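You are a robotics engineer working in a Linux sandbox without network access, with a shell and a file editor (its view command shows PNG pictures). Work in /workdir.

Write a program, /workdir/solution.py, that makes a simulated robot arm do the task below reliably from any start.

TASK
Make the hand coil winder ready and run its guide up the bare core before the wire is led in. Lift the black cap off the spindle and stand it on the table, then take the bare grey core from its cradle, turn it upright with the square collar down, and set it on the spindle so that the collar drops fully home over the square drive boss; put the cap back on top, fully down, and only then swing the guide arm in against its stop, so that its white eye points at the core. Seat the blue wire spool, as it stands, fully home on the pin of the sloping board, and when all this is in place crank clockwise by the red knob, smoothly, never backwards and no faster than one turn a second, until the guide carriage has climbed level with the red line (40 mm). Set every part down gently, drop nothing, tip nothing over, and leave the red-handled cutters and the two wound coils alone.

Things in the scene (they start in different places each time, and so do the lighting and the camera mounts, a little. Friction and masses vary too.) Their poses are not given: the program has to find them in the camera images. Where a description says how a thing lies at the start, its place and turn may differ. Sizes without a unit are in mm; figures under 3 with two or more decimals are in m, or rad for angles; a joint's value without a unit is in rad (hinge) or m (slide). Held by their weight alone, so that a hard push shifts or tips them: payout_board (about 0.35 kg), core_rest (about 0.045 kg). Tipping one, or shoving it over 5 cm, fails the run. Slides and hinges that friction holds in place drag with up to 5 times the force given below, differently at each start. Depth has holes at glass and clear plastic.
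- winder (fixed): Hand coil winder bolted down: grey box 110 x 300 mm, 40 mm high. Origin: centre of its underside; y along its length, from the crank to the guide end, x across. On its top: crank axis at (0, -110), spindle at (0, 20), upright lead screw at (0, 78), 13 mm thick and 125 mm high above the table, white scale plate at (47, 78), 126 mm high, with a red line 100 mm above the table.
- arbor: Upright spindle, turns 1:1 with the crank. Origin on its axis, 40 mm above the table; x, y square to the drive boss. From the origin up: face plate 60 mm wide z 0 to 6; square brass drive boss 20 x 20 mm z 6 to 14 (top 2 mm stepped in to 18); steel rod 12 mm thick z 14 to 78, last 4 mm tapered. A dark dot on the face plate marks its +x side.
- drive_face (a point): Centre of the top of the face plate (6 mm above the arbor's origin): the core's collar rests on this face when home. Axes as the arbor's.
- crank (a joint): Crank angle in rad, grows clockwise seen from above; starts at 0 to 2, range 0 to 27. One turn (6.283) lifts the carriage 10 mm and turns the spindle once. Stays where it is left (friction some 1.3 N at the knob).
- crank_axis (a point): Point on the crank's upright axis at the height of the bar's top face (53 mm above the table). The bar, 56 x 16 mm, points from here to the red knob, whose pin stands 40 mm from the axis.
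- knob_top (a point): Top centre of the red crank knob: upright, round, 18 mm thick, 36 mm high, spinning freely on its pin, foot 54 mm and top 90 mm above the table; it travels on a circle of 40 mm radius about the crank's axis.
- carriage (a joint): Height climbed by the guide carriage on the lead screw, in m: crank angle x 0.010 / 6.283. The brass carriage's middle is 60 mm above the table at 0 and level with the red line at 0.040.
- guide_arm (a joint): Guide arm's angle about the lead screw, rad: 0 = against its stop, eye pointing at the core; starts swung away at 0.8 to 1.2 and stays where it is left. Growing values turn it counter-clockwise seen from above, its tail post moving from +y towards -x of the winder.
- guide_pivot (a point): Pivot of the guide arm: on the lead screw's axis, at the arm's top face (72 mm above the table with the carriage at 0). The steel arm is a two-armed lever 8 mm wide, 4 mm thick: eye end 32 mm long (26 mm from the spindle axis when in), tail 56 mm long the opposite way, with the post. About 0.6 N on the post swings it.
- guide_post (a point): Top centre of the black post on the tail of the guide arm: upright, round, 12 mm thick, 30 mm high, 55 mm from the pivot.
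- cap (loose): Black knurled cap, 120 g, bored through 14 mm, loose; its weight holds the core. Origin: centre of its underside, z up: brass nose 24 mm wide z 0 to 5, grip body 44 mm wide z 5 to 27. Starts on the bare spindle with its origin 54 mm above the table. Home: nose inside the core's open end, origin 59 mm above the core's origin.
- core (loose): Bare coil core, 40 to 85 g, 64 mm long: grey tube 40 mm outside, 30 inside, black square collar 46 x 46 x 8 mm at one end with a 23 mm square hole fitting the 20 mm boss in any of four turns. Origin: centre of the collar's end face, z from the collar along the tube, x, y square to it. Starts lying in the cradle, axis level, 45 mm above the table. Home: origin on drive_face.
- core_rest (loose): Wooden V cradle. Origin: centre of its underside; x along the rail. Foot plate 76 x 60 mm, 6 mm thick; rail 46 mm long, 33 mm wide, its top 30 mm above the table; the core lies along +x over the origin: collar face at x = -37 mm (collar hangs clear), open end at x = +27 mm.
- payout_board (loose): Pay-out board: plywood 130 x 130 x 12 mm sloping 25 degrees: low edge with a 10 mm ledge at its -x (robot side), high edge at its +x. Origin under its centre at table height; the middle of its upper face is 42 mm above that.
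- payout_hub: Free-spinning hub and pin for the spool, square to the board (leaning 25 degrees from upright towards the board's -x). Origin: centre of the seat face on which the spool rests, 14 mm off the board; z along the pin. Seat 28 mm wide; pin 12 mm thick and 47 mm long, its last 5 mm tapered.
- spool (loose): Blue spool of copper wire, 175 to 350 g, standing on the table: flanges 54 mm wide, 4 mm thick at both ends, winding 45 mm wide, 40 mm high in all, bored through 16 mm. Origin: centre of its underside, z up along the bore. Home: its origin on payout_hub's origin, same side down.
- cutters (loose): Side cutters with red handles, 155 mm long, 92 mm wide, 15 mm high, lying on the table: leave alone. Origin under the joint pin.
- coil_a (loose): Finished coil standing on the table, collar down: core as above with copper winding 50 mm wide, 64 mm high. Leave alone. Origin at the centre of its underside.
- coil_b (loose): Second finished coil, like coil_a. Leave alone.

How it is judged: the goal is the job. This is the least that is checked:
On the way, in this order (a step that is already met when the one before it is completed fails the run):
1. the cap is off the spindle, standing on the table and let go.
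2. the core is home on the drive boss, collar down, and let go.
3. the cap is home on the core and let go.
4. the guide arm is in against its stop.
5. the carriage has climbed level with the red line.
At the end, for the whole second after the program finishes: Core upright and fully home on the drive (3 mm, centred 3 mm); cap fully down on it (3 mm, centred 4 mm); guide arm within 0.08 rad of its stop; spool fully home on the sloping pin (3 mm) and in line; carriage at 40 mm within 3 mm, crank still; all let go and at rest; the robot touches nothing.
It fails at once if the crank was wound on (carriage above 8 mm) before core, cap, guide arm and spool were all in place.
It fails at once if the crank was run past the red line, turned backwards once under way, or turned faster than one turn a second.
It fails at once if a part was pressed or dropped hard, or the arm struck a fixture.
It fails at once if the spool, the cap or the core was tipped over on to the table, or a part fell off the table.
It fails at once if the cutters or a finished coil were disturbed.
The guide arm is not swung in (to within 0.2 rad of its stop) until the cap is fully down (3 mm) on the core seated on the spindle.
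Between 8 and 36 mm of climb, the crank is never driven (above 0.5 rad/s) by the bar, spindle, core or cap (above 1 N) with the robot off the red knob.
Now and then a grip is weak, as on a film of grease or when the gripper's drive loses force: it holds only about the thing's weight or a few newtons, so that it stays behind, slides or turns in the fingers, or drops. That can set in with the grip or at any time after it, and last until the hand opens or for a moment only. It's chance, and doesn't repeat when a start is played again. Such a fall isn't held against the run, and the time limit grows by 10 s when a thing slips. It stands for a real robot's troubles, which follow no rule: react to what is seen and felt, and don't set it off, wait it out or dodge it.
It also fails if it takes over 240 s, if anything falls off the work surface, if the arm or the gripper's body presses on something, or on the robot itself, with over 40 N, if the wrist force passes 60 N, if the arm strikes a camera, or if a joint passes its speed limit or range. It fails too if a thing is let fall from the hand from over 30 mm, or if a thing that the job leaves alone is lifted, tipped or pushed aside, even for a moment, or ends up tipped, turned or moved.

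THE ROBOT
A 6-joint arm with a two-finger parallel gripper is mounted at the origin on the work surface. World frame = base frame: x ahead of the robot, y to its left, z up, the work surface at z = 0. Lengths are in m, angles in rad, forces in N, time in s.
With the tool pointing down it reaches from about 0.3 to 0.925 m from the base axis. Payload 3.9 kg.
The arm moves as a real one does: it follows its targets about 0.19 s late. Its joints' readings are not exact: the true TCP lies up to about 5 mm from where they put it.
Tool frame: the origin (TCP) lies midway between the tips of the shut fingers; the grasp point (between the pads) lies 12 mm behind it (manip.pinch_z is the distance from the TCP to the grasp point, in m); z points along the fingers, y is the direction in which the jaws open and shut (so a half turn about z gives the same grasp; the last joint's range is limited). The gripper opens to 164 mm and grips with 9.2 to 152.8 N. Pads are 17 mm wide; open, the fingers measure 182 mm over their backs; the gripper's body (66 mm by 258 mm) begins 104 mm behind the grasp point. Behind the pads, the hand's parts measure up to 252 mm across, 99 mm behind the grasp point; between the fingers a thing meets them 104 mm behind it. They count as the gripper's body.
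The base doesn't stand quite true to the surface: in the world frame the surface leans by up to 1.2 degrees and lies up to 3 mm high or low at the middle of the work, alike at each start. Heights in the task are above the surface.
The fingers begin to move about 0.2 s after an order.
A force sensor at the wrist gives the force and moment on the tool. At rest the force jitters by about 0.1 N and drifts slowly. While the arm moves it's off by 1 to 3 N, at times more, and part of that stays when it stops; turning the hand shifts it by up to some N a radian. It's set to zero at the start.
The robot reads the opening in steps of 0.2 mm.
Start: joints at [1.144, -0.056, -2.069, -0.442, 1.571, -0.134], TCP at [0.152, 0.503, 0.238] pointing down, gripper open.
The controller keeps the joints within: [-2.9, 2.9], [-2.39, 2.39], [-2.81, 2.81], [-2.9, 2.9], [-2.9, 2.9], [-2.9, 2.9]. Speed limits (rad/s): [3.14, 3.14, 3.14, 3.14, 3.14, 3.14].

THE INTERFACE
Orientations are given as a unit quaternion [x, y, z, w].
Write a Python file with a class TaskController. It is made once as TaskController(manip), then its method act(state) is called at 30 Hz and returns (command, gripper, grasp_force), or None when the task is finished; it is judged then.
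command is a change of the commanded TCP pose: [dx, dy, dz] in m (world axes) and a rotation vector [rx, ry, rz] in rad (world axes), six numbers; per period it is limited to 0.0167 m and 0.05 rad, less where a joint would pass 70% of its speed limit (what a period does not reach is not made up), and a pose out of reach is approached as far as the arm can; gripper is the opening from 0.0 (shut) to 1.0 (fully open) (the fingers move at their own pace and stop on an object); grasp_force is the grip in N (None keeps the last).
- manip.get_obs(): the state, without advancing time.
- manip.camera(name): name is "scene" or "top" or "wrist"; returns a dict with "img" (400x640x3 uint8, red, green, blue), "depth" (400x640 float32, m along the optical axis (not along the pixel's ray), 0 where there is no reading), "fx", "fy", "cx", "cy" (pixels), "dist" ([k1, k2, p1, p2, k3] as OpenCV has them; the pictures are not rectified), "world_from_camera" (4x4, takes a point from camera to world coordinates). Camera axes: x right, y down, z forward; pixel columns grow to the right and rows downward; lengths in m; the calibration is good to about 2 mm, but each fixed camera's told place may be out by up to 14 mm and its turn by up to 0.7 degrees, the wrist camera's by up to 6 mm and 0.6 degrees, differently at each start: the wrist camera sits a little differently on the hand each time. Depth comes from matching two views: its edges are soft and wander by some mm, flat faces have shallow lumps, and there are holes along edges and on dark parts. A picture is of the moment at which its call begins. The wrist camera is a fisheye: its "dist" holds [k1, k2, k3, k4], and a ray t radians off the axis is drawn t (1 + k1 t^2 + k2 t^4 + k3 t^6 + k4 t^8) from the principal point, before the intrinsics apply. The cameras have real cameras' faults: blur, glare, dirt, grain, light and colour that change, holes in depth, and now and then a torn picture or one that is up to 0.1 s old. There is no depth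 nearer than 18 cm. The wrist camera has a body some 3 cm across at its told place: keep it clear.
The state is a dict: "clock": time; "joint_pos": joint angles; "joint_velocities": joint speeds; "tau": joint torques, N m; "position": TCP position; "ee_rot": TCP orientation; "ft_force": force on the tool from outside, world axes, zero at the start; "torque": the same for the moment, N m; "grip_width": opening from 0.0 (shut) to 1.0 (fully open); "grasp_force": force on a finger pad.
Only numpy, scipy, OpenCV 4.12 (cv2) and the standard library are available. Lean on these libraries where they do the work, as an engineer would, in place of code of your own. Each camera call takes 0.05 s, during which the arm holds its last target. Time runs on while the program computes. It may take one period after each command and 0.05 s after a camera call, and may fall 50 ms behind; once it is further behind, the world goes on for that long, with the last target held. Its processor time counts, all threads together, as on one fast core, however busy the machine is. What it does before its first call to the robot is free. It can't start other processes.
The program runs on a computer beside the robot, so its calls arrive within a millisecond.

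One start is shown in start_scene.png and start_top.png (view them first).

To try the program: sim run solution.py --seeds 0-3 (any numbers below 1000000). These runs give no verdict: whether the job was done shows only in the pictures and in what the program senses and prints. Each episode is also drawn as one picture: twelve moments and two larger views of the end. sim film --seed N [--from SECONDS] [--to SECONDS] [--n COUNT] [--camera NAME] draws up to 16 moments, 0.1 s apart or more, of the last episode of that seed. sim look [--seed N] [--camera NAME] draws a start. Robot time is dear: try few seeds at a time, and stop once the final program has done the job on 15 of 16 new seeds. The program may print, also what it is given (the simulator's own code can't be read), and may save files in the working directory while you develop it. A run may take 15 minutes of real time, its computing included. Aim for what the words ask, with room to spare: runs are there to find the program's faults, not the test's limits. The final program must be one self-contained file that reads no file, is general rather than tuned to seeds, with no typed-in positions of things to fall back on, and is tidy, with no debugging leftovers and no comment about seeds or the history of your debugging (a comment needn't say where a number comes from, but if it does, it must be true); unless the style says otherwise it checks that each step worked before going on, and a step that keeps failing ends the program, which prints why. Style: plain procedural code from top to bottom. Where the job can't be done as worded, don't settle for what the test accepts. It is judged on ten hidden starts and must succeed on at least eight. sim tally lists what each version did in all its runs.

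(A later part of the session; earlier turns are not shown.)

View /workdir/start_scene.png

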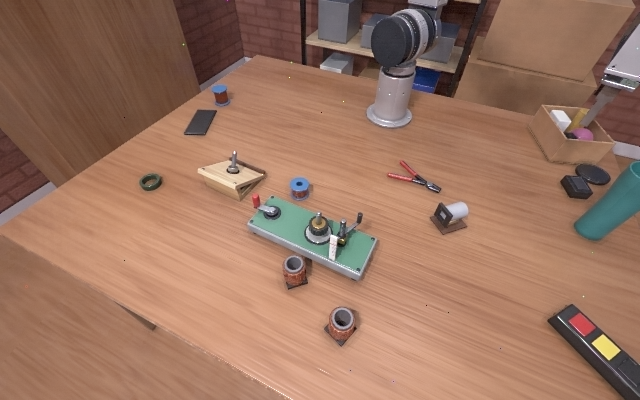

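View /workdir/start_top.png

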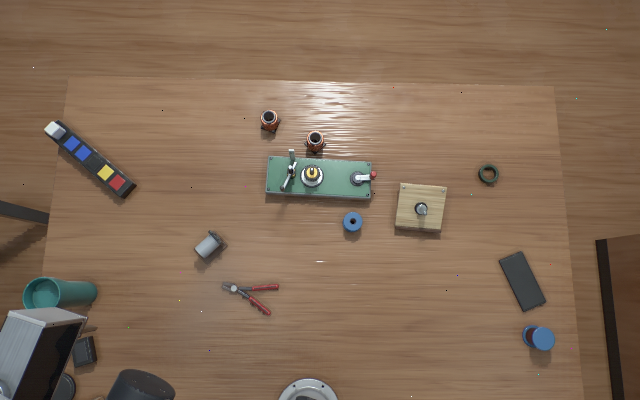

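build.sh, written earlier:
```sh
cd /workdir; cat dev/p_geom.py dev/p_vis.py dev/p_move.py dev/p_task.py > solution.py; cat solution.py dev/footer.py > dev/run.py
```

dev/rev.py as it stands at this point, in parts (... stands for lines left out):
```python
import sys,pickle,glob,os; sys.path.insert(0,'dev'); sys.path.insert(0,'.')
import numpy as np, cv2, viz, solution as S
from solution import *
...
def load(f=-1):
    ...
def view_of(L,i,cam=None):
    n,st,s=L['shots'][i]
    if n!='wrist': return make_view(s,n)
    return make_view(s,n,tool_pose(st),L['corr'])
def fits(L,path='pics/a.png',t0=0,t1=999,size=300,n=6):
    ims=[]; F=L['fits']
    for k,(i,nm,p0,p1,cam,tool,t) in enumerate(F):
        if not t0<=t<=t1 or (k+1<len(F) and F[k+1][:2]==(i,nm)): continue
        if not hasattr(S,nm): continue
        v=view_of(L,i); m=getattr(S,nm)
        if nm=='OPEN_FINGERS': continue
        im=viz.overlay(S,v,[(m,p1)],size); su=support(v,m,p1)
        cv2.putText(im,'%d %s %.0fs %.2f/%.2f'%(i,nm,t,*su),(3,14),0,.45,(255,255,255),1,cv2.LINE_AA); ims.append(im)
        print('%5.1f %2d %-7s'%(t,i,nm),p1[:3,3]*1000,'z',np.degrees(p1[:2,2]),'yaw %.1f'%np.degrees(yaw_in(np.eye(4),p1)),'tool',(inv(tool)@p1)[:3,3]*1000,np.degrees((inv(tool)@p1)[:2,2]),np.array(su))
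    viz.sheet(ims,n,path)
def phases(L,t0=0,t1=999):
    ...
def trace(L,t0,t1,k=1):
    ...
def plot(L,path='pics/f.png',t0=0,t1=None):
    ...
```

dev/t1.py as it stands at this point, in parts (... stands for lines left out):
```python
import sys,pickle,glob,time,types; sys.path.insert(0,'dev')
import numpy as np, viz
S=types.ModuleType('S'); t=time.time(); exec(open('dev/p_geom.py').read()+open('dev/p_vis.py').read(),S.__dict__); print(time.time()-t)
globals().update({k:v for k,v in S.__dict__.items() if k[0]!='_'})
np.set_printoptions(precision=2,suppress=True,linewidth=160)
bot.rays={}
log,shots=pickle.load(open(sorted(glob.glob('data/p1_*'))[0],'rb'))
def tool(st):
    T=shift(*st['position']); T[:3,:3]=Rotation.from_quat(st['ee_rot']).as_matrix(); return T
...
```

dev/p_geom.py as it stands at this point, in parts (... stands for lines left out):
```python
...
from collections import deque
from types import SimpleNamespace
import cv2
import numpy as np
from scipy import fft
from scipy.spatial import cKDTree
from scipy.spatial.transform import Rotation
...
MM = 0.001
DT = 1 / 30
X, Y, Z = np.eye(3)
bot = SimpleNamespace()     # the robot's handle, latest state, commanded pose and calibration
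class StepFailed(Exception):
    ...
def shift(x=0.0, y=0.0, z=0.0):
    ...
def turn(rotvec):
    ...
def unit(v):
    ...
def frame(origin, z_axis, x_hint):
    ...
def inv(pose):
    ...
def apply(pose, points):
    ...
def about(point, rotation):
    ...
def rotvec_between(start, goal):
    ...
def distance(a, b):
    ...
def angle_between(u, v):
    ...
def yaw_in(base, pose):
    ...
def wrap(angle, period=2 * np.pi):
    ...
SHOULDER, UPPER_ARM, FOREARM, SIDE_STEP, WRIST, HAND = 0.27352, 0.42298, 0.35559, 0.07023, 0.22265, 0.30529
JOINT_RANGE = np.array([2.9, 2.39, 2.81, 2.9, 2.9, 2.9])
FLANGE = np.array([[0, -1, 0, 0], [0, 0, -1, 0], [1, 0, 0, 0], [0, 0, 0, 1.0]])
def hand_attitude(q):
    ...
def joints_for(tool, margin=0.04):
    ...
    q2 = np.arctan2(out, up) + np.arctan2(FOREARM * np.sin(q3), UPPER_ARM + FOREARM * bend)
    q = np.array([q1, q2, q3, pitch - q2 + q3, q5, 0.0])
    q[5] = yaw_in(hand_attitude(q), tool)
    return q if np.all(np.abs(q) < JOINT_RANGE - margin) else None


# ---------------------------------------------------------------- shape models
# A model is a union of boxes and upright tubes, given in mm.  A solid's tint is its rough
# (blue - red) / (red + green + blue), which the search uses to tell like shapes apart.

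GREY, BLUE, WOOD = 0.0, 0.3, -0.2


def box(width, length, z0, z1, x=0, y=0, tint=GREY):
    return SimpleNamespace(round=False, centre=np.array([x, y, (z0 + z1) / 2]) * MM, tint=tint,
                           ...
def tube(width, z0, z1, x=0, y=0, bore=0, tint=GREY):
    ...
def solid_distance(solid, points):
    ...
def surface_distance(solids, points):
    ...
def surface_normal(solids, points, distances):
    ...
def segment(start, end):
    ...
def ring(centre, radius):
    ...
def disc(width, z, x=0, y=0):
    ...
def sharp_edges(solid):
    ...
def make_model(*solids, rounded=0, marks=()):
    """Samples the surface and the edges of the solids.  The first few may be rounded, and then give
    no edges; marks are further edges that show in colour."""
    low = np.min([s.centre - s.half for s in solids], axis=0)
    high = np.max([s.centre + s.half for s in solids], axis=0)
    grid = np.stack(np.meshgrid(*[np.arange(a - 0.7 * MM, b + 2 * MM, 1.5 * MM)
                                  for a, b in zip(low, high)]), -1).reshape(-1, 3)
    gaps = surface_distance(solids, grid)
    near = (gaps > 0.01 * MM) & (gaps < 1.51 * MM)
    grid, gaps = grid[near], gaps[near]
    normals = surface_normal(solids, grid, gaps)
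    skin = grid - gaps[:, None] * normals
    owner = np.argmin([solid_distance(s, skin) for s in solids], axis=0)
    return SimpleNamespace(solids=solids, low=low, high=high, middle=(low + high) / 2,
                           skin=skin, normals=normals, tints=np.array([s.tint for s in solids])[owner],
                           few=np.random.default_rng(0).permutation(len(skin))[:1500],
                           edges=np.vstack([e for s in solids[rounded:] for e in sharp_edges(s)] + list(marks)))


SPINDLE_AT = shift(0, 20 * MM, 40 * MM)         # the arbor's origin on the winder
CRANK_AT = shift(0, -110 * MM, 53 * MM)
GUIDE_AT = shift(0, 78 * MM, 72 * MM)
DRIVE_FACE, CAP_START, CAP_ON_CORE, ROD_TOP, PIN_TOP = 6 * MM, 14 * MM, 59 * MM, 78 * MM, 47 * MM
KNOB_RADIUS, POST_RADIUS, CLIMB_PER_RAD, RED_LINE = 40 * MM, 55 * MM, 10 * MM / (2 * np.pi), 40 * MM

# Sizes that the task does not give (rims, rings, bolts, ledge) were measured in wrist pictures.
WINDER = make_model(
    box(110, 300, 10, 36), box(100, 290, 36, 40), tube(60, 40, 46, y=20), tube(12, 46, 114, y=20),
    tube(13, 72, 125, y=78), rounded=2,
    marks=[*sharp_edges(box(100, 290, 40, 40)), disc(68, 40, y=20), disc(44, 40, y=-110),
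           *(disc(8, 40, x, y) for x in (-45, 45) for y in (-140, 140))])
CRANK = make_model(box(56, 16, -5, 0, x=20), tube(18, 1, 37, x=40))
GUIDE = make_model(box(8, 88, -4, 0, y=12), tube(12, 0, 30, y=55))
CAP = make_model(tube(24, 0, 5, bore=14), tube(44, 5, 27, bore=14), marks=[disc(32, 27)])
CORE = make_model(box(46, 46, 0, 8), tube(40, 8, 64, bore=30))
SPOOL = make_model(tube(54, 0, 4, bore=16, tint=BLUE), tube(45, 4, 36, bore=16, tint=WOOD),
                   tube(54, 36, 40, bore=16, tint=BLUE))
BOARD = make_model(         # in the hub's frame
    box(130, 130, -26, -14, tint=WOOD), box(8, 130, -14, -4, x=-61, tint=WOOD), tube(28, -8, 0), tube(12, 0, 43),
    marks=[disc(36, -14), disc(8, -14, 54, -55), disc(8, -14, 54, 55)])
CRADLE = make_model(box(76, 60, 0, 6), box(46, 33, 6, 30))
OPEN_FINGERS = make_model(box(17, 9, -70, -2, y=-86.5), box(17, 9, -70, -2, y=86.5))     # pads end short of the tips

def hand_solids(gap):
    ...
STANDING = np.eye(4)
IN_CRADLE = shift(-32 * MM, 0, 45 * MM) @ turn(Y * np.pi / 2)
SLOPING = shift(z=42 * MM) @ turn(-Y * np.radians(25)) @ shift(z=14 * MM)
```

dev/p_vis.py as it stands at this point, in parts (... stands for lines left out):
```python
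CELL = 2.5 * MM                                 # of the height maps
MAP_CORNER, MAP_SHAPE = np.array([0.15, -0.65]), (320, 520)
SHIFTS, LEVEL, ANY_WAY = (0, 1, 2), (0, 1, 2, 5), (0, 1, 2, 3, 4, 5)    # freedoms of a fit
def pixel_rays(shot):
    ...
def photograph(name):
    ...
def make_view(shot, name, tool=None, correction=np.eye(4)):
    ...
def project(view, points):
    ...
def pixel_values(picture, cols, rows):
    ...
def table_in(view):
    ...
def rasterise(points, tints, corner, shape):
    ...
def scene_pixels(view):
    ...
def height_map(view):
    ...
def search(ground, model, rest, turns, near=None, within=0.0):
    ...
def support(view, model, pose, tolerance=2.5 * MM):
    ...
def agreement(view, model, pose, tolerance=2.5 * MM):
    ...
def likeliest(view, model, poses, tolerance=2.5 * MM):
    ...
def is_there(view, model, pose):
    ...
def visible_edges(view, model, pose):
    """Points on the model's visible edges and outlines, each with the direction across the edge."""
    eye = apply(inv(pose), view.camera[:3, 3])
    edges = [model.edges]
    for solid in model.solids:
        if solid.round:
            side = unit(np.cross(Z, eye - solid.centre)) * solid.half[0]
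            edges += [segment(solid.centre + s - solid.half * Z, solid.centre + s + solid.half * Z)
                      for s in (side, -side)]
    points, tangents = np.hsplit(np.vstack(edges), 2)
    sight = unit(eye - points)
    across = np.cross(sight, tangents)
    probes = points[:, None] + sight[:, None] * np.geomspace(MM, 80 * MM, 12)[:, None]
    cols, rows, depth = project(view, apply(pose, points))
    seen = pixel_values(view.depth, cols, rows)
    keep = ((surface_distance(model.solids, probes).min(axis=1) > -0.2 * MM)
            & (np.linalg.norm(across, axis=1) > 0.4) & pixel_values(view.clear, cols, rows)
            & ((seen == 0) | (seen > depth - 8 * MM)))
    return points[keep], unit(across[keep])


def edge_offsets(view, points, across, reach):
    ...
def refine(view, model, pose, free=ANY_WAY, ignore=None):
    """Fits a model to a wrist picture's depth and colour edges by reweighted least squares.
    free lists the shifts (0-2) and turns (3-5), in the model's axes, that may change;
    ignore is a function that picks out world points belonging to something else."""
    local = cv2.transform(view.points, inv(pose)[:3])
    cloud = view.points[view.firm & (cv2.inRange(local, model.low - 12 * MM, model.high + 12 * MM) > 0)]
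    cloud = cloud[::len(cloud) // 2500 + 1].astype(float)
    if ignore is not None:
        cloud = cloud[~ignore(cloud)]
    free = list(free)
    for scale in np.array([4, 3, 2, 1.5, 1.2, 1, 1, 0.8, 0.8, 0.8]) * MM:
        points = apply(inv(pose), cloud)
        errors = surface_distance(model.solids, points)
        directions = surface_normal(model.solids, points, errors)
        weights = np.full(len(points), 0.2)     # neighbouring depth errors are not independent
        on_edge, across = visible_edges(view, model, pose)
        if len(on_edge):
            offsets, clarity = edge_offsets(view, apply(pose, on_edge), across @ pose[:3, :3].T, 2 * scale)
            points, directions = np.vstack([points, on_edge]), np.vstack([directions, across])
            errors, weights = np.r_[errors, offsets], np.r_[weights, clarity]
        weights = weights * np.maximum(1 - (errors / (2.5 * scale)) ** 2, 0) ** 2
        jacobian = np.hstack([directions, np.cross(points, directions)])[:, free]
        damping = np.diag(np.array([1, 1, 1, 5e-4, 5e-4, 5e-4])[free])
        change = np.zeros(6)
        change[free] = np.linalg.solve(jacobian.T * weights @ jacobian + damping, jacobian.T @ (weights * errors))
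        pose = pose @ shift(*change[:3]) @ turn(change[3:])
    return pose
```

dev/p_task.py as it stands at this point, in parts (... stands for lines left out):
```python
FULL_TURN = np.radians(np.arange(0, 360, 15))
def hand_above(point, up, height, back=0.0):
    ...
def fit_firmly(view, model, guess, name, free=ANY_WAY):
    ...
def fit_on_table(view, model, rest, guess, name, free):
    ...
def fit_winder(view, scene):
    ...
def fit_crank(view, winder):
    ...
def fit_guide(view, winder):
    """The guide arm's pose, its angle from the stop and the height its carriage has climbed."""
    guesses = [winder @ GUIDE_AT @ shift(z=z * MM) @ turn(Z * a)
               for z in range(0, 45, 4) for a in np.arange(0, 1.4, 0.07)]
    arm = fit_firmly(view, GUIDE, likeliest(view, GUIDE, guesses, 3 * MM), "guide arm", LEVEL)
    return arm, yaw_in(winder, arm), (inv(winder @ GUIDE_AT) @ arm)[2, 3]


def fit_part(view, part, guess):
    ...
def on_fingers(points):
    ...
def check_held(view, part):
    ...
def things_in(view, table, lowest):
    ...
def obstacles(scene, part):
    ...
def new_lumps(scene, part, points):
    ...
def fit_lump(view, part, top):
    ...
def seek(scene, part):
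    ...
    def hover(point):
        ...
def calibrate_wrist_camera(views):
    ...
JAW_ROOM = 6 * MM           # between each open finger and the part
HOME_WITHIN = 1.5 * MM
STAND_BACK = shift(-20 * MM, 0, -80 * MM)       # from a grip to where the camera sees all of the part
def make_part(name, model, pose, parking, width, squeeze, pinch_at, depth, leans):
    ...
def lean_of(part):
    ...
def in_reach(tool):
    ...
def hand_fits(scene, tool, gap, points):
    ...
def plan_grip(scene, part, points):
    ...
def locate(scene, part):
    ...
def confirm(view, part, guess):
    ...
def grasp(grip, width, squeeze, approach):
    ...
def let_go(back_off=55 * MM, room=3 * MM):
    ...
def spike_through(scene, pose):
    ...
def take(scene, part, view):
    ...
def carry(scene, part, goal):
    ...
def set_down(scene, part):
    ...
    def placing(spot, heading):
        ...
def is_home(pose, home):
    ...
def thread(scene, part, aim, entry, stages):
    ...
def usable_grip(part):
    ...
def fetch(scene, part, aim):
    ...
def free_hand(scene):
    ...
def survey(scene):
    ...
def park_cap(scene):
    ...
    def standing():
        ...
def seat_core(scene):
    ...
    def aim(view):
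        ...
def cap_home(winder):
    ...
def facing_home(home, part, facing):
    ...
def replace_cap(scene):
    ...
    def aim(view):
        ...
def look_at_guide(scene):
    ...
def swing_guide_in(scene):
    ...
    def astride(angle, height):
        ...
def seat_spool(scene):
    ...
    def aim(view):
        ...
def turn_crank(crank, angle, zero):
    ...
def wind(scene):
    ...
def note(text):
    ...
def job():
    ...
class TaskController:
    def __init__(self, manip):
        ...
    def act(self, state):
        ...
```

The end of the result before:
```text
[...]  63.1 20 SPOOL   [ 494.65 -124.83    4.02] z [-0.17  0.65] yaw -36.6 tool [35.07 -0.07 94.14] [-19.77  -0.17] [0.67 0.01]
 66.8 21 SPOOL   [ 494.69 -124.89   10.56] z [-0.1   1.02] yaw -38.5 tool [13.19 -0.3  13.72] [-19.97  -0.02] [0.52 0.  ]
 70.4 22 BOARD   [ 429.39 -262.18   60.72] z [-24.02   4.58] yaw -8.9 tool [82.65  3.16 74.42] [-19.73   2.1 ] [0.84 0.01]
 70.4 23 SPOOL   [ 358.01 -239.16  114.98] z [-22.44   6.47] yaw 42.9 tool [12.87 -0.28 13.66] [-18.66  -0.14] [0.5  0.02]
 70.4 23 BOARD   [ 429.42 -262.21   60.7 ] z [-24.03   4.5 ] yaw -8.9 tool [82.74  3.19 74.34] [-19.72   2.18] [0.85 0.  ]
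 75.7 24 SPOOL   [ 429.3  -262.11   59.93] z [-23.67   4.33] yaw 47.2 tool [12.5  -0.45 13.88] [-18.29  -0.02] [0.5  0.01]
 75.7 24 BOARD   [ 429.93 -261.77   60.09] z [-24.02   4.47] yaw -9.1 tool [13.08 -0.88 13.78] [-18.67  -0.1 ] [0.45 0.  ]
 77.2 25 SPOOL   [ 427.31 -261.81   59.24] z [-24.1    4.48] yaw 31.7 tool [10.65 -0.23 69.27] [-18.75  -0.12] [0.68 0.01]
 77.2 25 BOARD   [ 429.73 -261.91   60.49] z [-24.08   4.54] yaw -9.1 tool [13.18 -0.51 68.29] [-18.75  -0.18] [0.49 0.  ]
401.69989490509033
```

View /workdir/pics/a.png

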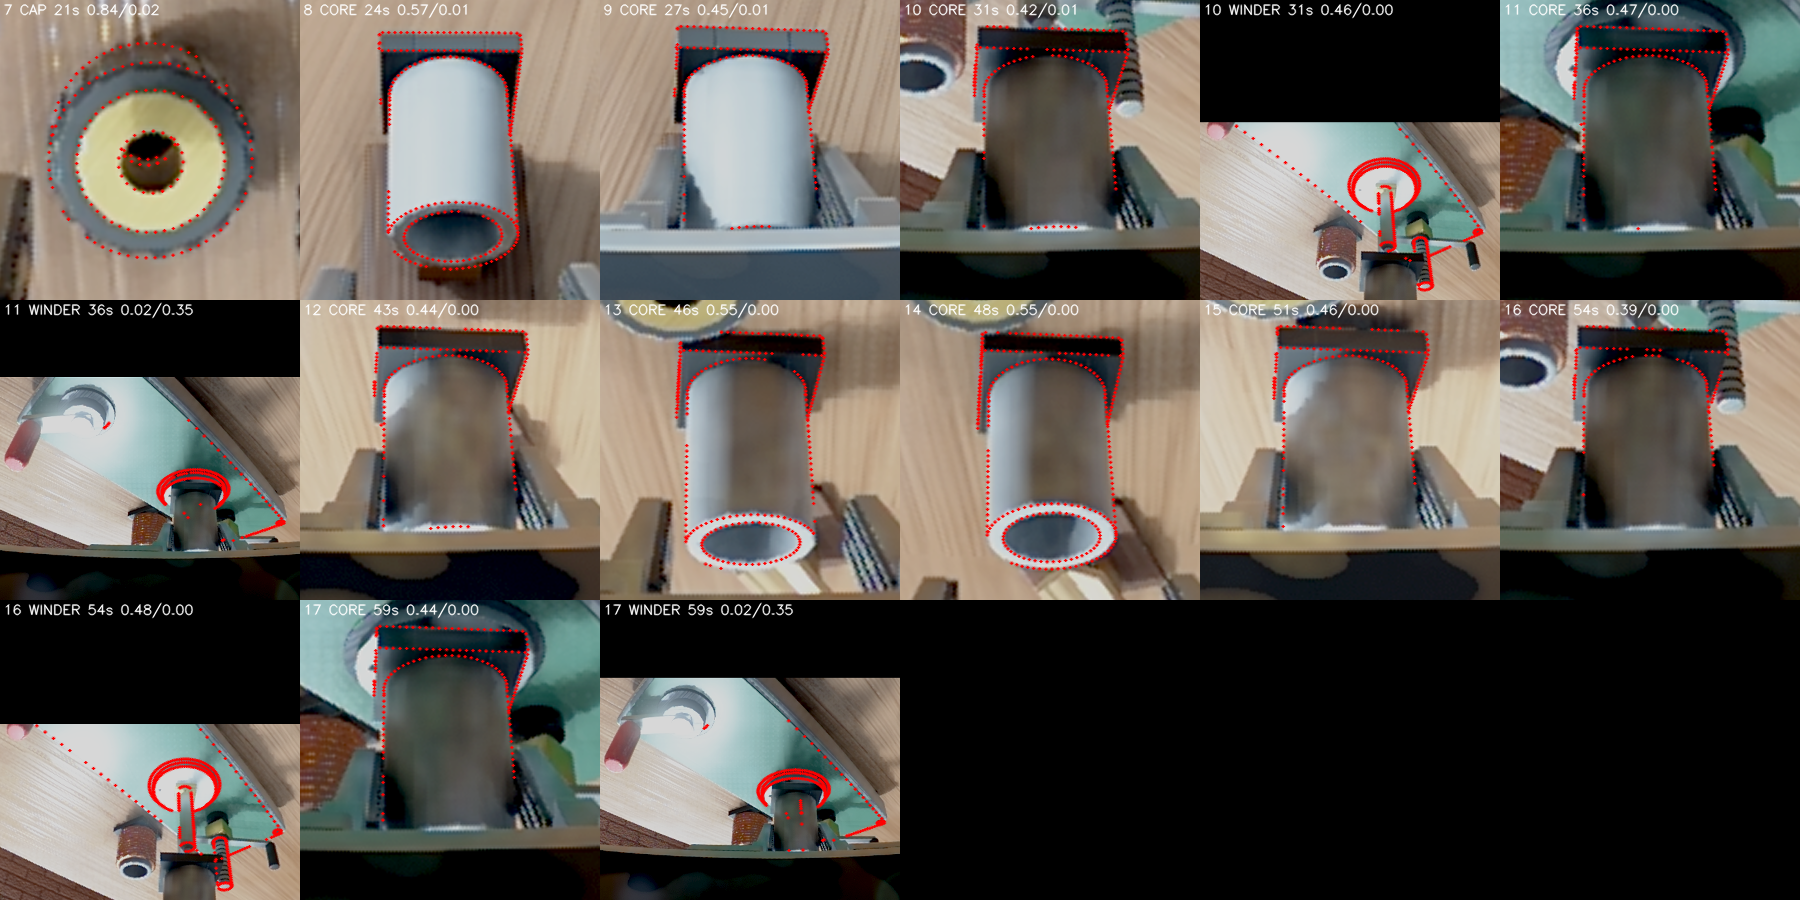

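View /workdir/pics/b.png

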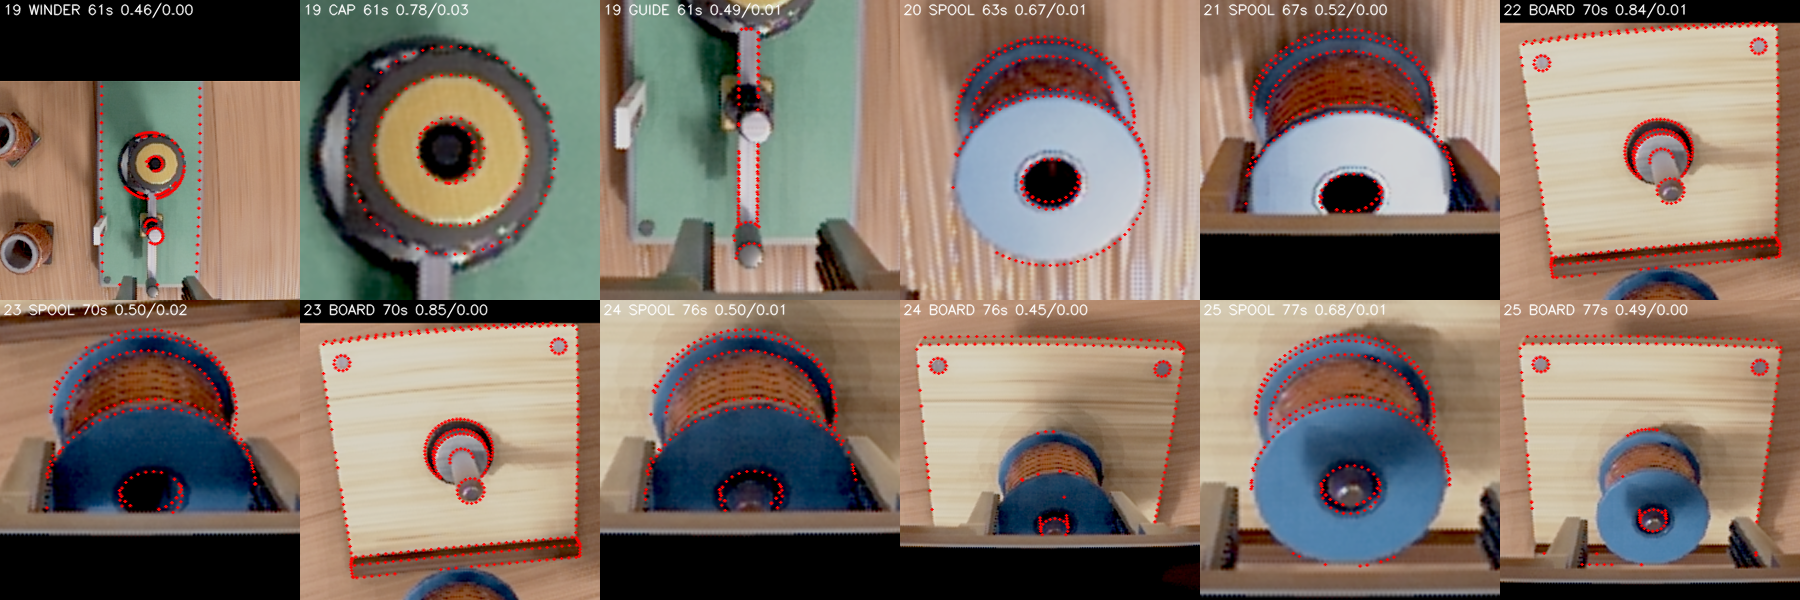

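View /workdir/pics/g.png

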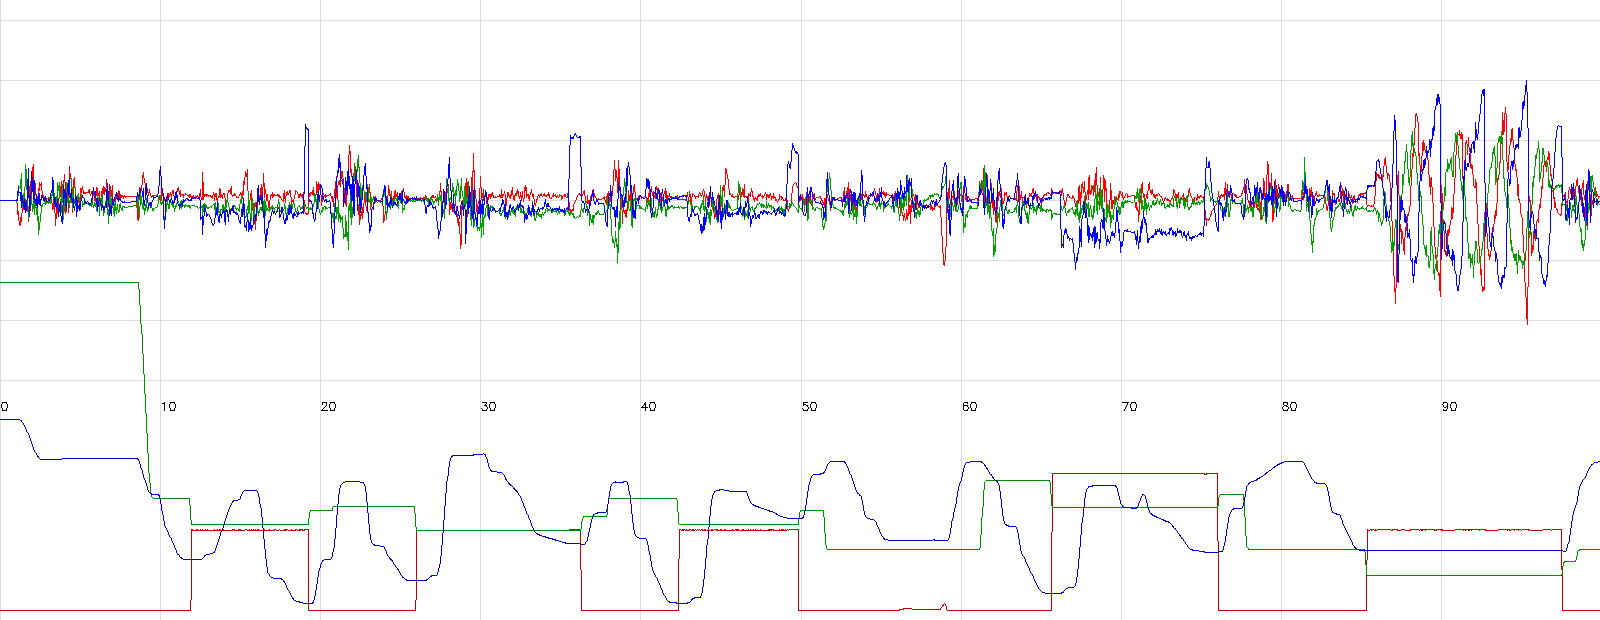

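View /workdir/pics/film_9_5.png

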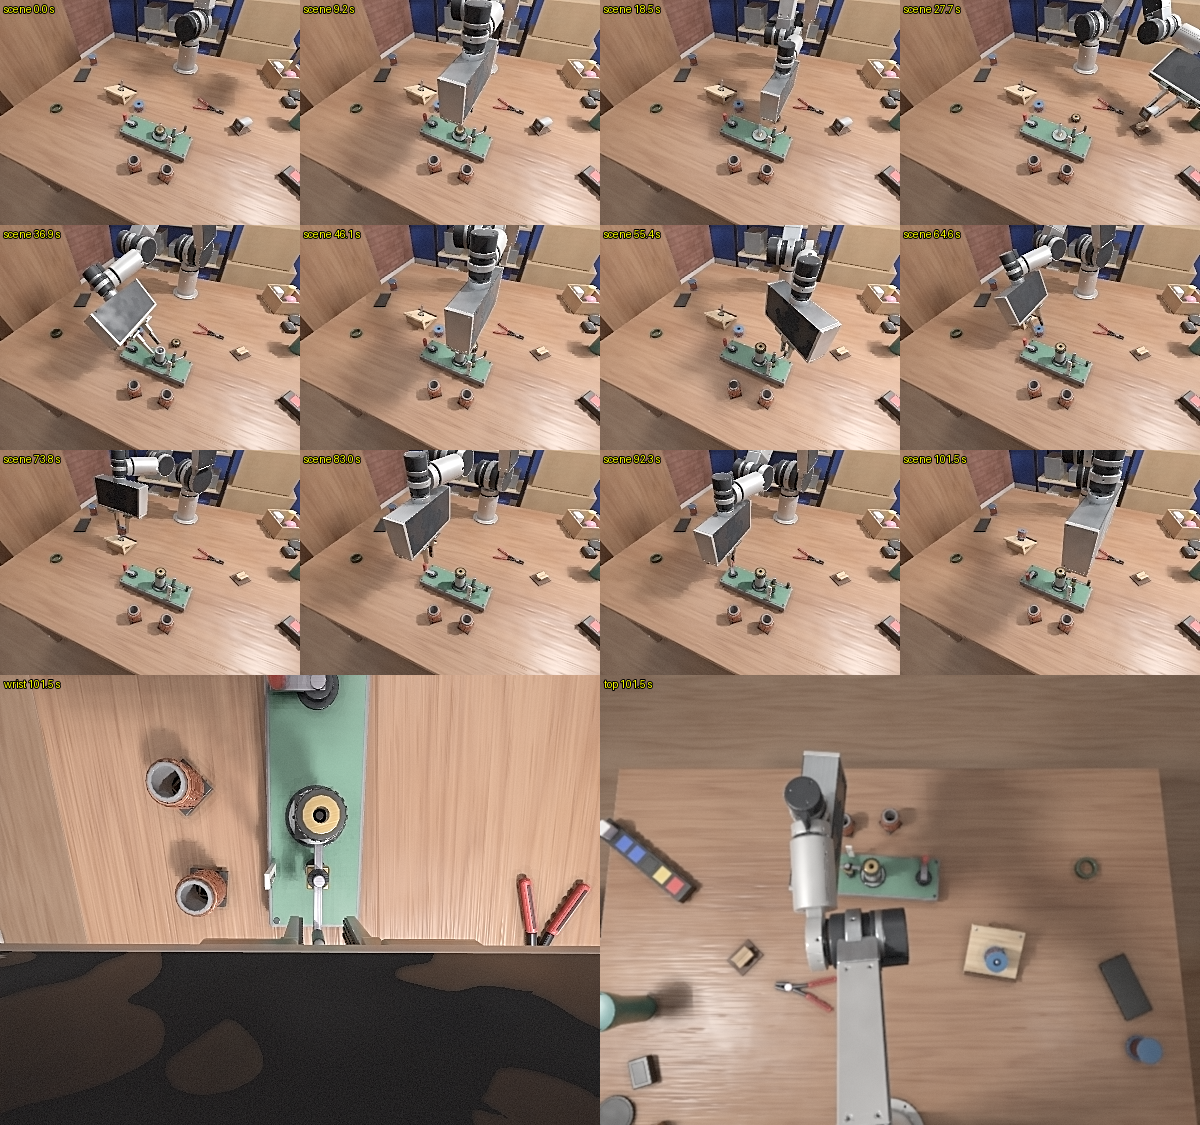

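```bash
cd /workdir; python3 - <<'EOF'
exec(open('dev/rev.py').read())
L=load('data/r_1799222497_325555'); v=view_of(L,11)
for f in L['fits']:
    if f[1]=='WINDER' and f[0] in(2,10,11): print(f[0],f[2][:3,3]*1000,f[3][:3,3]*1000)
W=[f[3] for f in L['fits'] if f[1]=='WINDER' and f[0]==10][-1]
Q=apply(inv(W),v.points); h=cv2.applyColorMap(np.clip((Q[...,2]-.03)/.02*255,0,255).astype(np.uint8),cv2.COLORMAP_TURBO); h[v.depth==0]=0
h2=h.copy(); h2[~v.firm]=0
cv2.imwrite('pics/a.png',np.vstack([np.hstack([v.shot['img'][...,::-1],h]),np.hstack([h2,h2*0])]))
print(support(v,WINDER,W), refine(v,WINDER,W,SHIFTS)[:3,3]*1000, (inv(W)@table_in(v))[:3,3])
trace(L,24.5,27.3,2)
EOF
```

View /workdir/pics/a.png

```text
2 [657.49 -19.97   5.62] [657.81 -21.47   5.62]
2 [657.81 -21.47   5.62] [657.81 -21.46   5.61]
10 [657.81 -21.46   5.61] [656.91 -23.15   4.15]
10 [656.91 -23.15   4.15] [656.83 -23.18   4.2 ]
11 [657.81 -21.46   5.61] [654.65 -26.49   7.41]
11 [654.65 -26.49   7.41] [654.5  -26.51   7.42]
(np.float64(0.36745886654478976), np.float64(0.0018281535648994515)) [656.71 -22.68   3.44] [-0.66 -0.03 -0.  ]
24.50 [475.85 257.    65.81] [ 2.63 -7.14 -4.5 ] [-0.22 -0.56  0.13] [ 1.56  0.53 -0.02] 51.9 0.0 /take/grasp/slide/command
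24.57 [476.73 254.57  64.47] [ 2.42 -6.72 -5.29] [-0.86 -0.32  0.24] [ 1.59  0.53 -0.01] 51.9 0.0 /take/grasp/slide/command
24.63 [477.49 252.48  62.88] [ 2.32 -6.63 -5.84] [-1.14 -0.21  0.55] [ 1.59  0.53 -0.02] 51.9 0.0 /take/grasp/slide/command
24.70 [478.16 250.39  61.  ] [ 2.3  -6.55 -6.09] [-0.86 -0.72  0.41] [ 1.59  0.53 -0.02] 51.9 0.0 /take/grasp/slide/command
24.77 [478.82 248.31  58.96] [ 2.31 -6.47 -6.19] [-0.66 -0.04  0.47] [ 1.61  0.54 -0.01] 51.9 0.0 /take/grasp/slide/command
24.83 [479.48 246.22  56.86] [ 2.31 -6.39 -6.22] [-0.82  0.13  0.22] [ 1.61  0.54 -0.01] 51.9 0.0 /take/grasp/slide/command
24.90 [480.15 244.16  54.74] [ 2.29 -6.32 -6.23] [-0.57 -0.6   0.1 ] [ 1.6   0.53 -0.02] 51.9 0.0 /take/grasp/slide/command
24.97 [480.82 242.11  52.61] [ 2.28 -6.28 -6.24] [-0.48  0.21  0.2 ] [ 1.6   0.53 -0.01] 51.9 0.0 /take/grasp/slide/command
25.03 [481.49 240.07  50.48] [ 2.27 -6.24 -6.24] [-1.31 -0.26 -0.46] [ 1.61  0.54 -0.02] 51.9 0.0 /take/grasp/slide/command
25.10 [482.16 238.04  48.35] [ 2.22 -6.11 -6.13] [-0.45 -0.24 -0.34] [ 1.61  0.53 -0.01] 51.9 0.0 /take/grasp/slide/command
25.17 [482.83 236.02  46.22] [ 2.02 -5.5  -5.5 ] [-0.9  -0.14 -0.28] [ 1.61  0.54 -0.02] 51.9 0.0 /take/grasp/slide/command
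25.23 [483.44 234.07  44.15] [ 1.71 -4.48 -4.42] [-0.25 -0.34  0.35] [ 1.6   0.53 -0.01] 51.9 0.0 /take/grasp/slide/command
25.30 [483.98 232.34  42.33] [ 1.35 -3.28 -3.17] [-0.19 -0.56  0.04] [ 1.6   0.53 -0.02] 51.9 0.0 /take/grasp/slide/command
25.37 [484.41 230.97  40.89] [ 1.1  -2.44 -2.3 ] [-0.05 -0.31  0.4 ] [ 1.6   0.53 -0.01] 51.9 0.0 /take/grasp/slide/command
25.43 [484.75 229.98  39.84] [ 0.85 -1.72 -1.53] [-0.2  -0.66  0.1 ] [ 1.6   0.54 -0.02] 51.9 0.0 /take/grasp/slide/command
25.50 [485.02 229.24  39.06] [ 0.58 -0.97 -0.75] [-0.25 -0.41  0.16] [ 1.6   0.54 -0.02] 51.9 0.0 /take/grasp/slide/command
25.57 [485.19 228.72  38.51] [ 0.4  -0.45 -0.2 ] [-0.47 -0.44  0.34] [ 1.61  0.53 -0.02] 51.9 0.0 /take/grasp/slide/command
25.63 [485.29 228.44  38.2 ] [ 0.31 -0.17  0.1 ] [-0.47 -0.43  0.21] [ 1.6   0.53 -0.02] 51.9 0.0 /take/grasp/slide/command
25.70 [485.35 228.31  38.06] [ 0.24 -0.04  0.24] [-0.38 -0.33  0.33] [ 1.6   0.53 -0.02] 51.9 0.0 /take/grasp/slide/command
25.77 [485.38 228.24  37.99] [0.21 0.02 0.31] [-0.54 -0.31  0.27] [ 1.6   0.54 -0.02] 51.9 0.0 /take/grasp/slide/command
25.83 [485.4  228.21  37.96] [0.2  0.06 0.35] [-0.52 -0.24  0.06] [ 1.6   0.53 -0.02] 51.9 0.0 /grasp/close_jaws/command
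25.90 [485.4  228.19  37.94] [0.19 0.08 0.37] [-0.49 -0.19  0.12] [ 1.6   0.53 -0.02] 51.9 0.0 /grasp/close_jaws/command
25.97 [485.4  228.17  37.92] [0.2  0.09 0.39] [-0.53 -0.28  0.13] [ 1.6   0.53 -0.02] 51.9 0.0 /grasp/close_jaws/command
26.03 [485.4  228.16  37.91] [0.2 0.1 0.4] [-0.46 -0.12  0.08] [ 1.61  0.53 -0.01] 50.4 0.0 /grasp/close_jaws/command
26.10 [485.39 228.15  37.9 ] [0.2  0.11 0.41] [-0.45 -0.3   0.16] [ 1.61  0.54 -0.02] 42.8 0.0 /grasp/close_jaws/command
26.17 [485.4  228.15  37.9 ] [0.19 0.12 0.41] [-0.54 -0.2   0.06] [ 1.62  0.53 -0.02] 39.6 40.0 /grasp/close_jaws/command
26.23 [485.4  228.15  37.9 ] [0.19 0.12 0.41] [-0.58 -0.2   0.07] [ 1.62  0.53 -0.01] 39.6 40.0 /grasp/close_jaws/command
26.30 [485.4  228.15  37.9 ] [0.19 0.11 0.41] [-0.58 -0.22  0.01] [ 1.62  0.53 -0.01] 39.6 40.0 /grasp/close_jaws/command
26.37 [485.4  228.15  37.9 ] [0.19 0.12 0.41] [-0.57 -0.11  0.13] [ 1.62  0.54 -0.02] 39.6 40.0 /grasp/close_jaws/command
26.43 [485.4  228.15  37.9 ] [0.19 0.12 0.41] [-0.51 -0.13  0.1 ] [ 1.62  0.53 -0.01] 39.6 40.0 /grasp/close_jaws/command
26.50 [485.4  228.15  37.9 ] [0.19 0.12 0.41] [-0.5  -0.24  0.09] [ 1.62  0.53 -0.01] 39.6 40.0 /grasp/close_jaws/command
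26.57 [485.4  228.15  37.9 ] [0.19 0.12 1.24] [-0.58 -0.18  0.1 ] [ 1.62  0.54 -0.02] 39.6 40.0 /fetch/take/slide/command
26.63 [485.4  228.15  37.9 ] [0.18 0.14 2.91] [-0.53 -0.15  0.14] [ 1.62  0.53 -0.01] 39.6 40.0 /fetch/take/slide/command
26.70 [485.38 228.13  37.94] [0.2  0.17 4.54] [-0.27 -0.1  -0.49] [1.73 0.52 0.04] 40.3 12.0 /fetch/take/slide/command
26.77 [485.07 227.88  38.47] [0.5  0.44 5.66] [-0.52 -0.17 -0.86] [1.71 0.54 0.01] 40.3 8.8 /fetch/take/slide/command
26.83 [484.75 227.62  39.57] [0.81 0.7  5.62] [-0.53  0.17 -0.89] [ 1.76  0.57 -0.01] 39.9 40.4 /fetch/take/slide/command
26.90 [484.52 227.44  40.94] [1.04 0.89 4.37] [-0.41 -0.59 -0.4 ] [ 1.74  0.6  -0.03] 39.6 40.0 /fetch/take/slide/command
26.97 [484.69 227.58  42.43] [0.86 0.75 2.88] [-0.67 -0.78 -0.97] [ 1.73  0.58 -0.02] 39.6 40.0 /fetch/take/slide/command
27.03 [484.94 227.78  43.51] [0.62 0.55 1.79] [-0.4  -0.14 -0.83] [ 1.74  0.57 -0.01] 39.6 40.0 /fetch/take/slide/command
27.10 [485.07 227.89  44.12] [0.48 0.43 1.19] [-0.53 -0.46 -0.57] [ 1.74  0.58 -0.02] 39.6 40.0 /fetch/take/slide/command
27.17 [485.15 227.95  44.43] [0.41 0.37 0.88] [-0.54 -0.32 -0.62] [ 1.74  0.58 -0.02] 39.6 40.0 /fetch/take/slide/command
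27.23 [485.2  227.99  44.6 ] [0.04 0.03 0.62] [-0.16 -0.24 -0.68] [ 1.74  0.58 -0.02] 39.6 40.0 carry/travel/move/command
```

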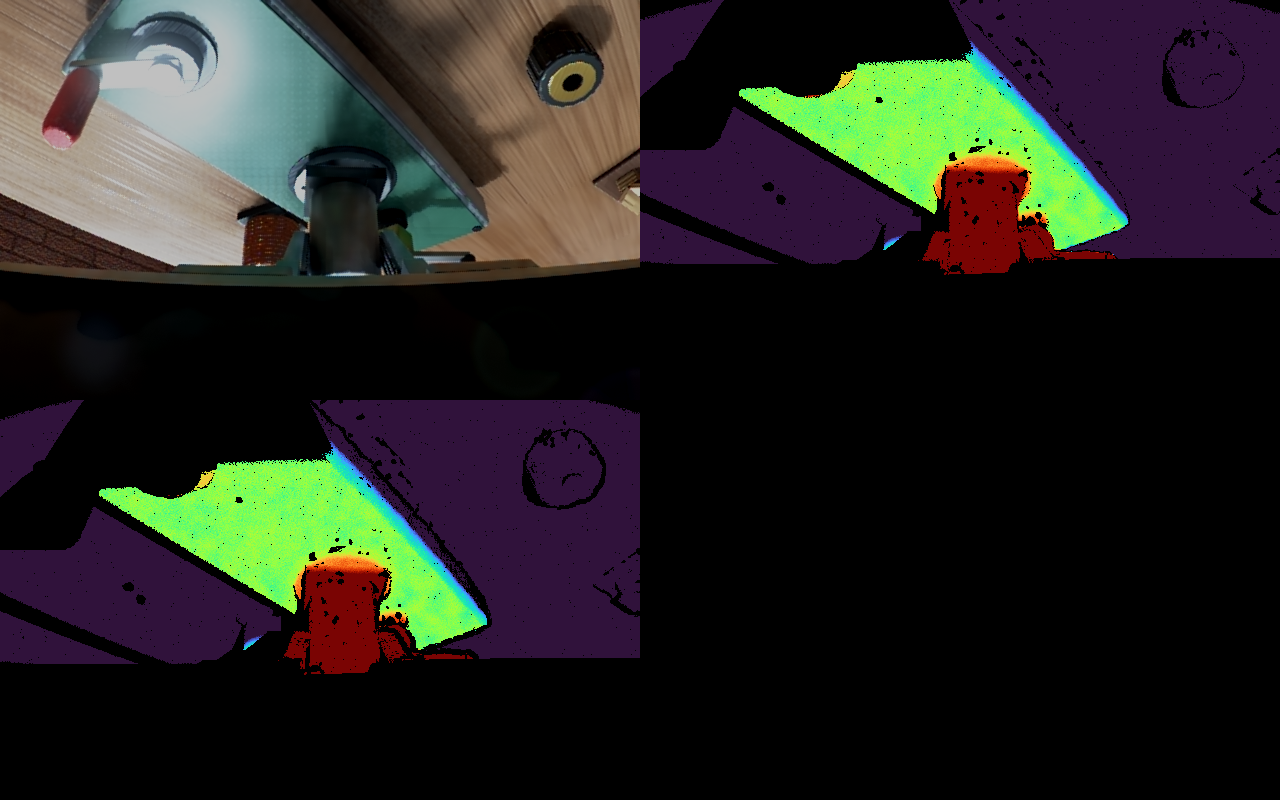

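```bash
cd /workdir; python3 - <<'EOF'
exec(open('dev/sub.py').read())
sub('dev/p_geom.py',
('''    box(110, 300, 10, 36), box(100, 290, 36, 40), tube(60, 40, 46, y=20), tube(12, 46, 114, y=20),
    tube(13, 72, 125, y=78), rounded=2,
    marks=[*sharp_edges(box(100, 290, 40, 40)), disc(68, 40, y=20), disc(44, 40, y=-110),''','''    box(110, 300, 10, 36), box(100, 290, 10, 40), tube(60, 20, 46, y=20), tube(12, 20, 114, y=20),
    tube(13, 72, 125, y=78), rounded=2,
    marks=[*sharp_edges(box(100, 290, 40, 40)), disc(60, 40, y=20), disc(68, 40, y=20), disc(44, 40, y=-110),'''),
("CAP = make_model(tube(24, 0, 5, bore=14),","CAP = make_model(tube(24, 0, 20, bore=14),"),
("CORE = make_model(box(46, 46, 0, 8), tube(40, 8, 64, bore=30))","CORE = make_model(box(46, 46, 0, 8), tube(40, 4, 64, bore=30), marks=[disc(40, 8)])"),
("SPOOL = make_model(tube(54, 0, 4, bore=16, tint=BLUE), tube(45, 4, 36, bore=16, tint=WOOD),\n                   tube(54, 36, 40, bore=16, tint=BLUE))","SPOOL = make_model(tube(54, 0, 4, bore=16, tint=BLUE), tube(45, 0.5, 39.5, bore=16, tint=WOOD),\n                   tube(54, 36, 40, bore=16, tint=BLUE), marks=[disc(45, 4), disc(45, 36)])"),
("# A model is a union of boxes and upright tubes, given in mm.  A solid's tint is its rough\n# (blue - red) / (red + green + blue), which the search uses to tell like shapes apart.","# A model is a union of boxes and upright tubes, given in mm.  They overlap where they join, so that\n# a fit finds no false face there.  A solid's tint is its rough (blue - red) / (red + green + blue),\n# which the search uses to tell like shapes apart."))
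sub('dev/p_vis.py',("        weights = np.full(len(points), 0.2)     # neighbouring depth errors are not independent\n",
"""        facing = np.sum(unit(apply(inv(pose), view.camera[:3, 3]) - points) * directions, axis=1) > -0.1
        weights = 0.2 * facing      # less than an edge point, as neighbouring depth errors go together
"""),
("        keep = ((surface","        keep = ((surface") if False else ("    keep = ((surface_distance(model.solids, probes).min(axis=1) > -0.2 * MM)\n","    keep = ((surface_distance(model.solids, probes).min(axis=1) > -0.2 * MM)\n            & (surface_distance(model.solids, points) > -0.2 * MM)\n"))
sub('dev/p_task.py',("for z in range(0, 45, 4) for a","for z in range(0, 45, 3) for a"))
EOF
sh dev/build.sh; cat > dev/stress.py <<'EOF'
exec(open('dev/rev.py').read())
import sys
rng=np.random.default_rng(0); res={}
for f in sys.argv[1:]:
    L=load(f); F=L['fits']
    for j,(i,nm,p0,p1,cam,tool,t) in enumerate(F):
        if (j+1<len(F) and F[j+1][:2]==(i,nm)) or nm in('OPEN_FINGERS','ARBOR') or i>31: continue
        m=getattr(S,nm); v=view_of(L,i); fr={'WINDER':SHIFTS,'CRANK':LEVEL,'GUIDE':LEVEL}.get(nm,ANY_WAY)
        st=L['shots'][i][1]; bot.state=st; bot.target=tool
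        ig=on_fingers if st['grasp_force']>5 and nm in('CAP','CORE','SPOOL') else None
        if support(v,m,p1)[0]<.1: p1=p0
        ref=refine(v,m,refine(v,m,p1,fr,ig),fr,ig)
        for k in range(2):
            g=shift(*rng.uniform(-3,3,3)*MM)@ref
            if fr!=SHIFTS: g=g@turn(rng.uniform(-.04,.04,3)*([1,1,1] if fr==ANY_WAY else [0,0,1]))
            p=refine(v,m,refine(v,m,g,fr,ig),fr,ig)
            res.setdefault(nm,[]).append((round(distance(p,ref)*1e3,2),round(distance(p1,ref)*1e3,2),i,f[-6:],*np.round(support(v,m,p),2)))
for nm,r in res.items(): print(nm,len(r),np.median([x[0] for x in r]),[tuple(map(str,x)) for x in sorted(r)[::-1][:3]],'max change',max(x[1] for x in r),'min conf',min(x[4] for x in r),'max ratio',max(x[5]/x[4] for x in r))
EOF
export OMP_NUM_THREADS=1 OPENBLAS_NUM_THREADS=1; for f in r_1799222497_325555 r_1799222493_350721 r_1799222498_338961 r_1799221351_361046; do python3 dev/stress.py data/$f > /tmp/$f.txt & done; wait; cat /tmp/r_*.txt
```

```text
WINDER 24 0.02 [('0.05', '0.02', '16', '361046', '0.42', '0.0'), ('0.04', '0.06', '17', '361046', '0.53', '0.0'), ('0.03', '0.08', '26', '361046', '0.49', '0.0')] max change 0.08 min conf 0.42 max ratio 0.012987012987012986
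CRANK 2 0.06 [('0.06', '0.13', '2', '361046', '0.68', '0.06'), ('0.06', '0.13', '2', '361046', '0.67', '0.06')] max change 0.13 min conf 0.67 max ratio 0.08955223880597014
CORE 18 0.01 [('0.08', '0.04', '16', '361046', '0.47', '0.0'), ('0.07', '0.04', '16', '361046', '0.47', '0.0'), ('0.03', '0.18', '17', '361046', '0.57', '0.0')] max change 0.18 min conf 0.45 max ratio 0.018518518518518517
CAP 30 0.06 [('0.15', '0.09', '21', '361046', '0.52', '0.0'), ('0.13', '0.18', '23', '361046', '0.51', '0.0'), ('0.1', '0.18', '23', '361046', '0.51', '0.0')] max change 0.18 min conf 0.51 max ratio 0.07317073170731707
GUIDE 4 0.015 [('0.02', '0.04', '26', '361046', '0.5', '0.07'), ('0.02', '0.02', '25', '361046', '0.61', '0.05'), ('0.01', '0.04', '26', '361046', '0.5', '0.07')] max change 0.04 min conf 0.5 max ratio 0.14
BOARD 4 0.01 [('0.01', '0.01', '31', '361046', '0.75', '0.01'), ('0.01', '0.01', '31', '361046', '0.75', '0.01'), ('0.01', '0.01', '27', '361046', '0.85', '0.01')] max change 0.01 min conf 0.75 max ratio 0.013333333333333334
SPOOL 8 0.065 [('0.1', '0.23', '30', '361046', '0.33', '0.0'), ('0.07', '0.23', '30', '361046', '0.33', '0.0'), ('0.07', '0.17', '29', '361046', '0.72', '0.0')] max change 0.23 min conf 0.33 max ratio 0.028571428571428574
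WINDER 24 0.02 [('0.18', '0.17', '28', '350721', '0.44', '0.0'), ('0.12', '0.17', '28', '350721', '0.44', '0.0'), ('0.08', '0.09', '19', '350721', '0.46', '0.0')] max change 0.17 min conf 0.24 max ratio 0.013698630136986302
CRANK 4 0.31 [('0.55', '0.35', '2', '350721', '0.67', '0.03'), ('0.54', '0.35', '2', '350721', '0.67', '0.03'), ('0.08', '0.62', '27', '350721', '0.49', '0.03')] max change 0.62 min conf 0.49 max ratio 0.061224489795918366
CORE 12 0.01 [('0.08', '0.02', '11', '350721', '0.4', '0.0'), ('0.07', '0.02', '11', '350721', '0.4', '0.0'), ('0.06', '0.17', '12', '350721', '0.55', '0.0')] max change 0.17 min conf 0.37 max ratio 0.01754385964912281
CAP 26 0.09 [('0.21', '0.11', '7', '350721', '0.8', '0.05'), ('0.17', '0.19', '6', '350721', '0.51', '0.0'), ('0.17', '0.11', '7', '350721', '0.82', '0.05')] max change 0.19 min conf 0.48 max ratio 0.06666666666666667
GUIDE 8 0.02 [('0.03', '0.04', '26', '350721', '0.47', '0.03'), ('0.02', '0.04', '26', '350721', '0.48', '0.03'), ('0.02', '0.01', '28', '350721', '0.54', '0.02')] max change 0.04 min conf 0.47 max ratio 0.06382978723404255
SPOOL 10 0.05 [('0.08', '0.1', '21', '350721', '0.51', '0.0'), ('0.07', '0.14', '20', '350721', '0.71', '0.01'), ('0.06', '0.14', '20', '350721', '0.69', '0.01')] max change 0.14 min conf 0.47 max ratio 0.021276595744680854
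BOARD 8 0.01 [('0.04', '0.01', '25', '350721', '0.49', '0.0'), ('0.03', '0.01', '25', '350721', '0.49', '0.0'), ('0.02', '0.01', '22', '350721', '0.84', '0.01')] max change 0.04 min conf 0.44 max ratio 0.011904761904761906
WINDER 18 0.02 [('0.05', '0.05', '28', '325555', '0.47', '0.0'), ('0.05', '0.05', '16', '325555', '0.48', '0.0'), ('0.04', '0.04', '10', '325555', '0.46', '0.0')] max change 6.14 min conf 0.39 max ratio 0.01388888888888889
CRANK 2 0.08 [('0.13', '0.12', '2', '325555', '0.65', '0.06'), ('0.03', '0.12', '2', '325555', '0.65', '0.06')] max change 0.12 min conf 0.65 max ratio 0.0923076923076923
CORE 50 0.02 [('0.13', '0.11', '29', '325555', '0.43', '0.0'), ('0.11', '0.04', '1', '325555', '0.53', '0.01'), ('0.11', '0.04', '1', '325555', '0.53', '0.01')] max change 0.33 min conf 0.39 max ratio 0.022727272727272728
CAP 8 0.10500000000000001 [('0.24', '0.28', '4', '325555', '0.66', '0.04'), ('0.15', '0.12', '6', '325555', '0.57', '0.0'), ('0.11', '0.13', '7', '325555', '0.82', '0.01')] max change 0.28 min conf 0.52 max ratio 0.061538461538461535
WINDER 24 0.03 [('0.12', '0.03', '12', '338961', '0.48', '0.0'), ('0.07', '0.1', '19', '338961', '0.48', '0.0'), ('0.05', '0.06', '11', '338961', '0.33', '0.0')] max change 0.1 min conf 0.24 max ratio 0.02777777777777778
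CRANK 4 0.060000000000000005 [('0.08', '0.06', '2', '338961', '0.58', '0.04'), ('0.07', '0.19', '27', '338961', '0.49', '0.02'), ('0.05', '0.19', '27', '338961', '0.48', '0.02')] max change 0.19 min conf 0.48 max ratio 0.07017543859649124
CORE 12 0.02 [('0.11', '0.11', '12', '338961', '0.57', '0.0'), ('0.1', '0.08', '11', '338961', '0.5', '0.0'), ('0.09', '0.08', '11', '338961', '0.5', '0.0')] max change 0.11 min conf 0.48 max ratio 0.018867924528301886
CAP 26 0.07 [('0.28', '0.36', '14', '338961', '0.65', '0.0'), ('0.27', '0.36', '14', '338961', '0.65', '0.01'), ('0.18', '0.13', '7', '338961', '0.81', '0.03')] max change 0.36 min conf 0.5 max ratio 0.05405405405405406
GUIDE 8 0.01 [('0.02', '0.09', '19', '338961', '0.54', '0.03'), ('0.02', '0.09', '19', '338961', '0.54', '0.03'), ('0.02', '0.02', '18', '338961', '0.59', '0.03')] max change 0.09 min conf 0.46 max ratio 0.07547169811320754
SPOOL 10 0.055 [('0.09', '0.12', '20', '338961', '0.7', '0.01'), ('0.08', '0.12', '20', '338961', '0.71', '0.01'), ('0.08', '0.04', '25', '338961', '0.66', '0.01')] max change 0.12 min conf 0.56 max ratio 0.01694915254237288
BOARD 8 0.01 [('0.02', '0.0', '22', '338961', '0.84', '0.0'), ('0.02', '0.0', '22', '338961', '0.84', '0.0'), ('0.01', '0.01', '25', '338961', '0.5', '0.0')] max change 0.01 min conf 0.46 max ratio 0.011904761904761906
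```

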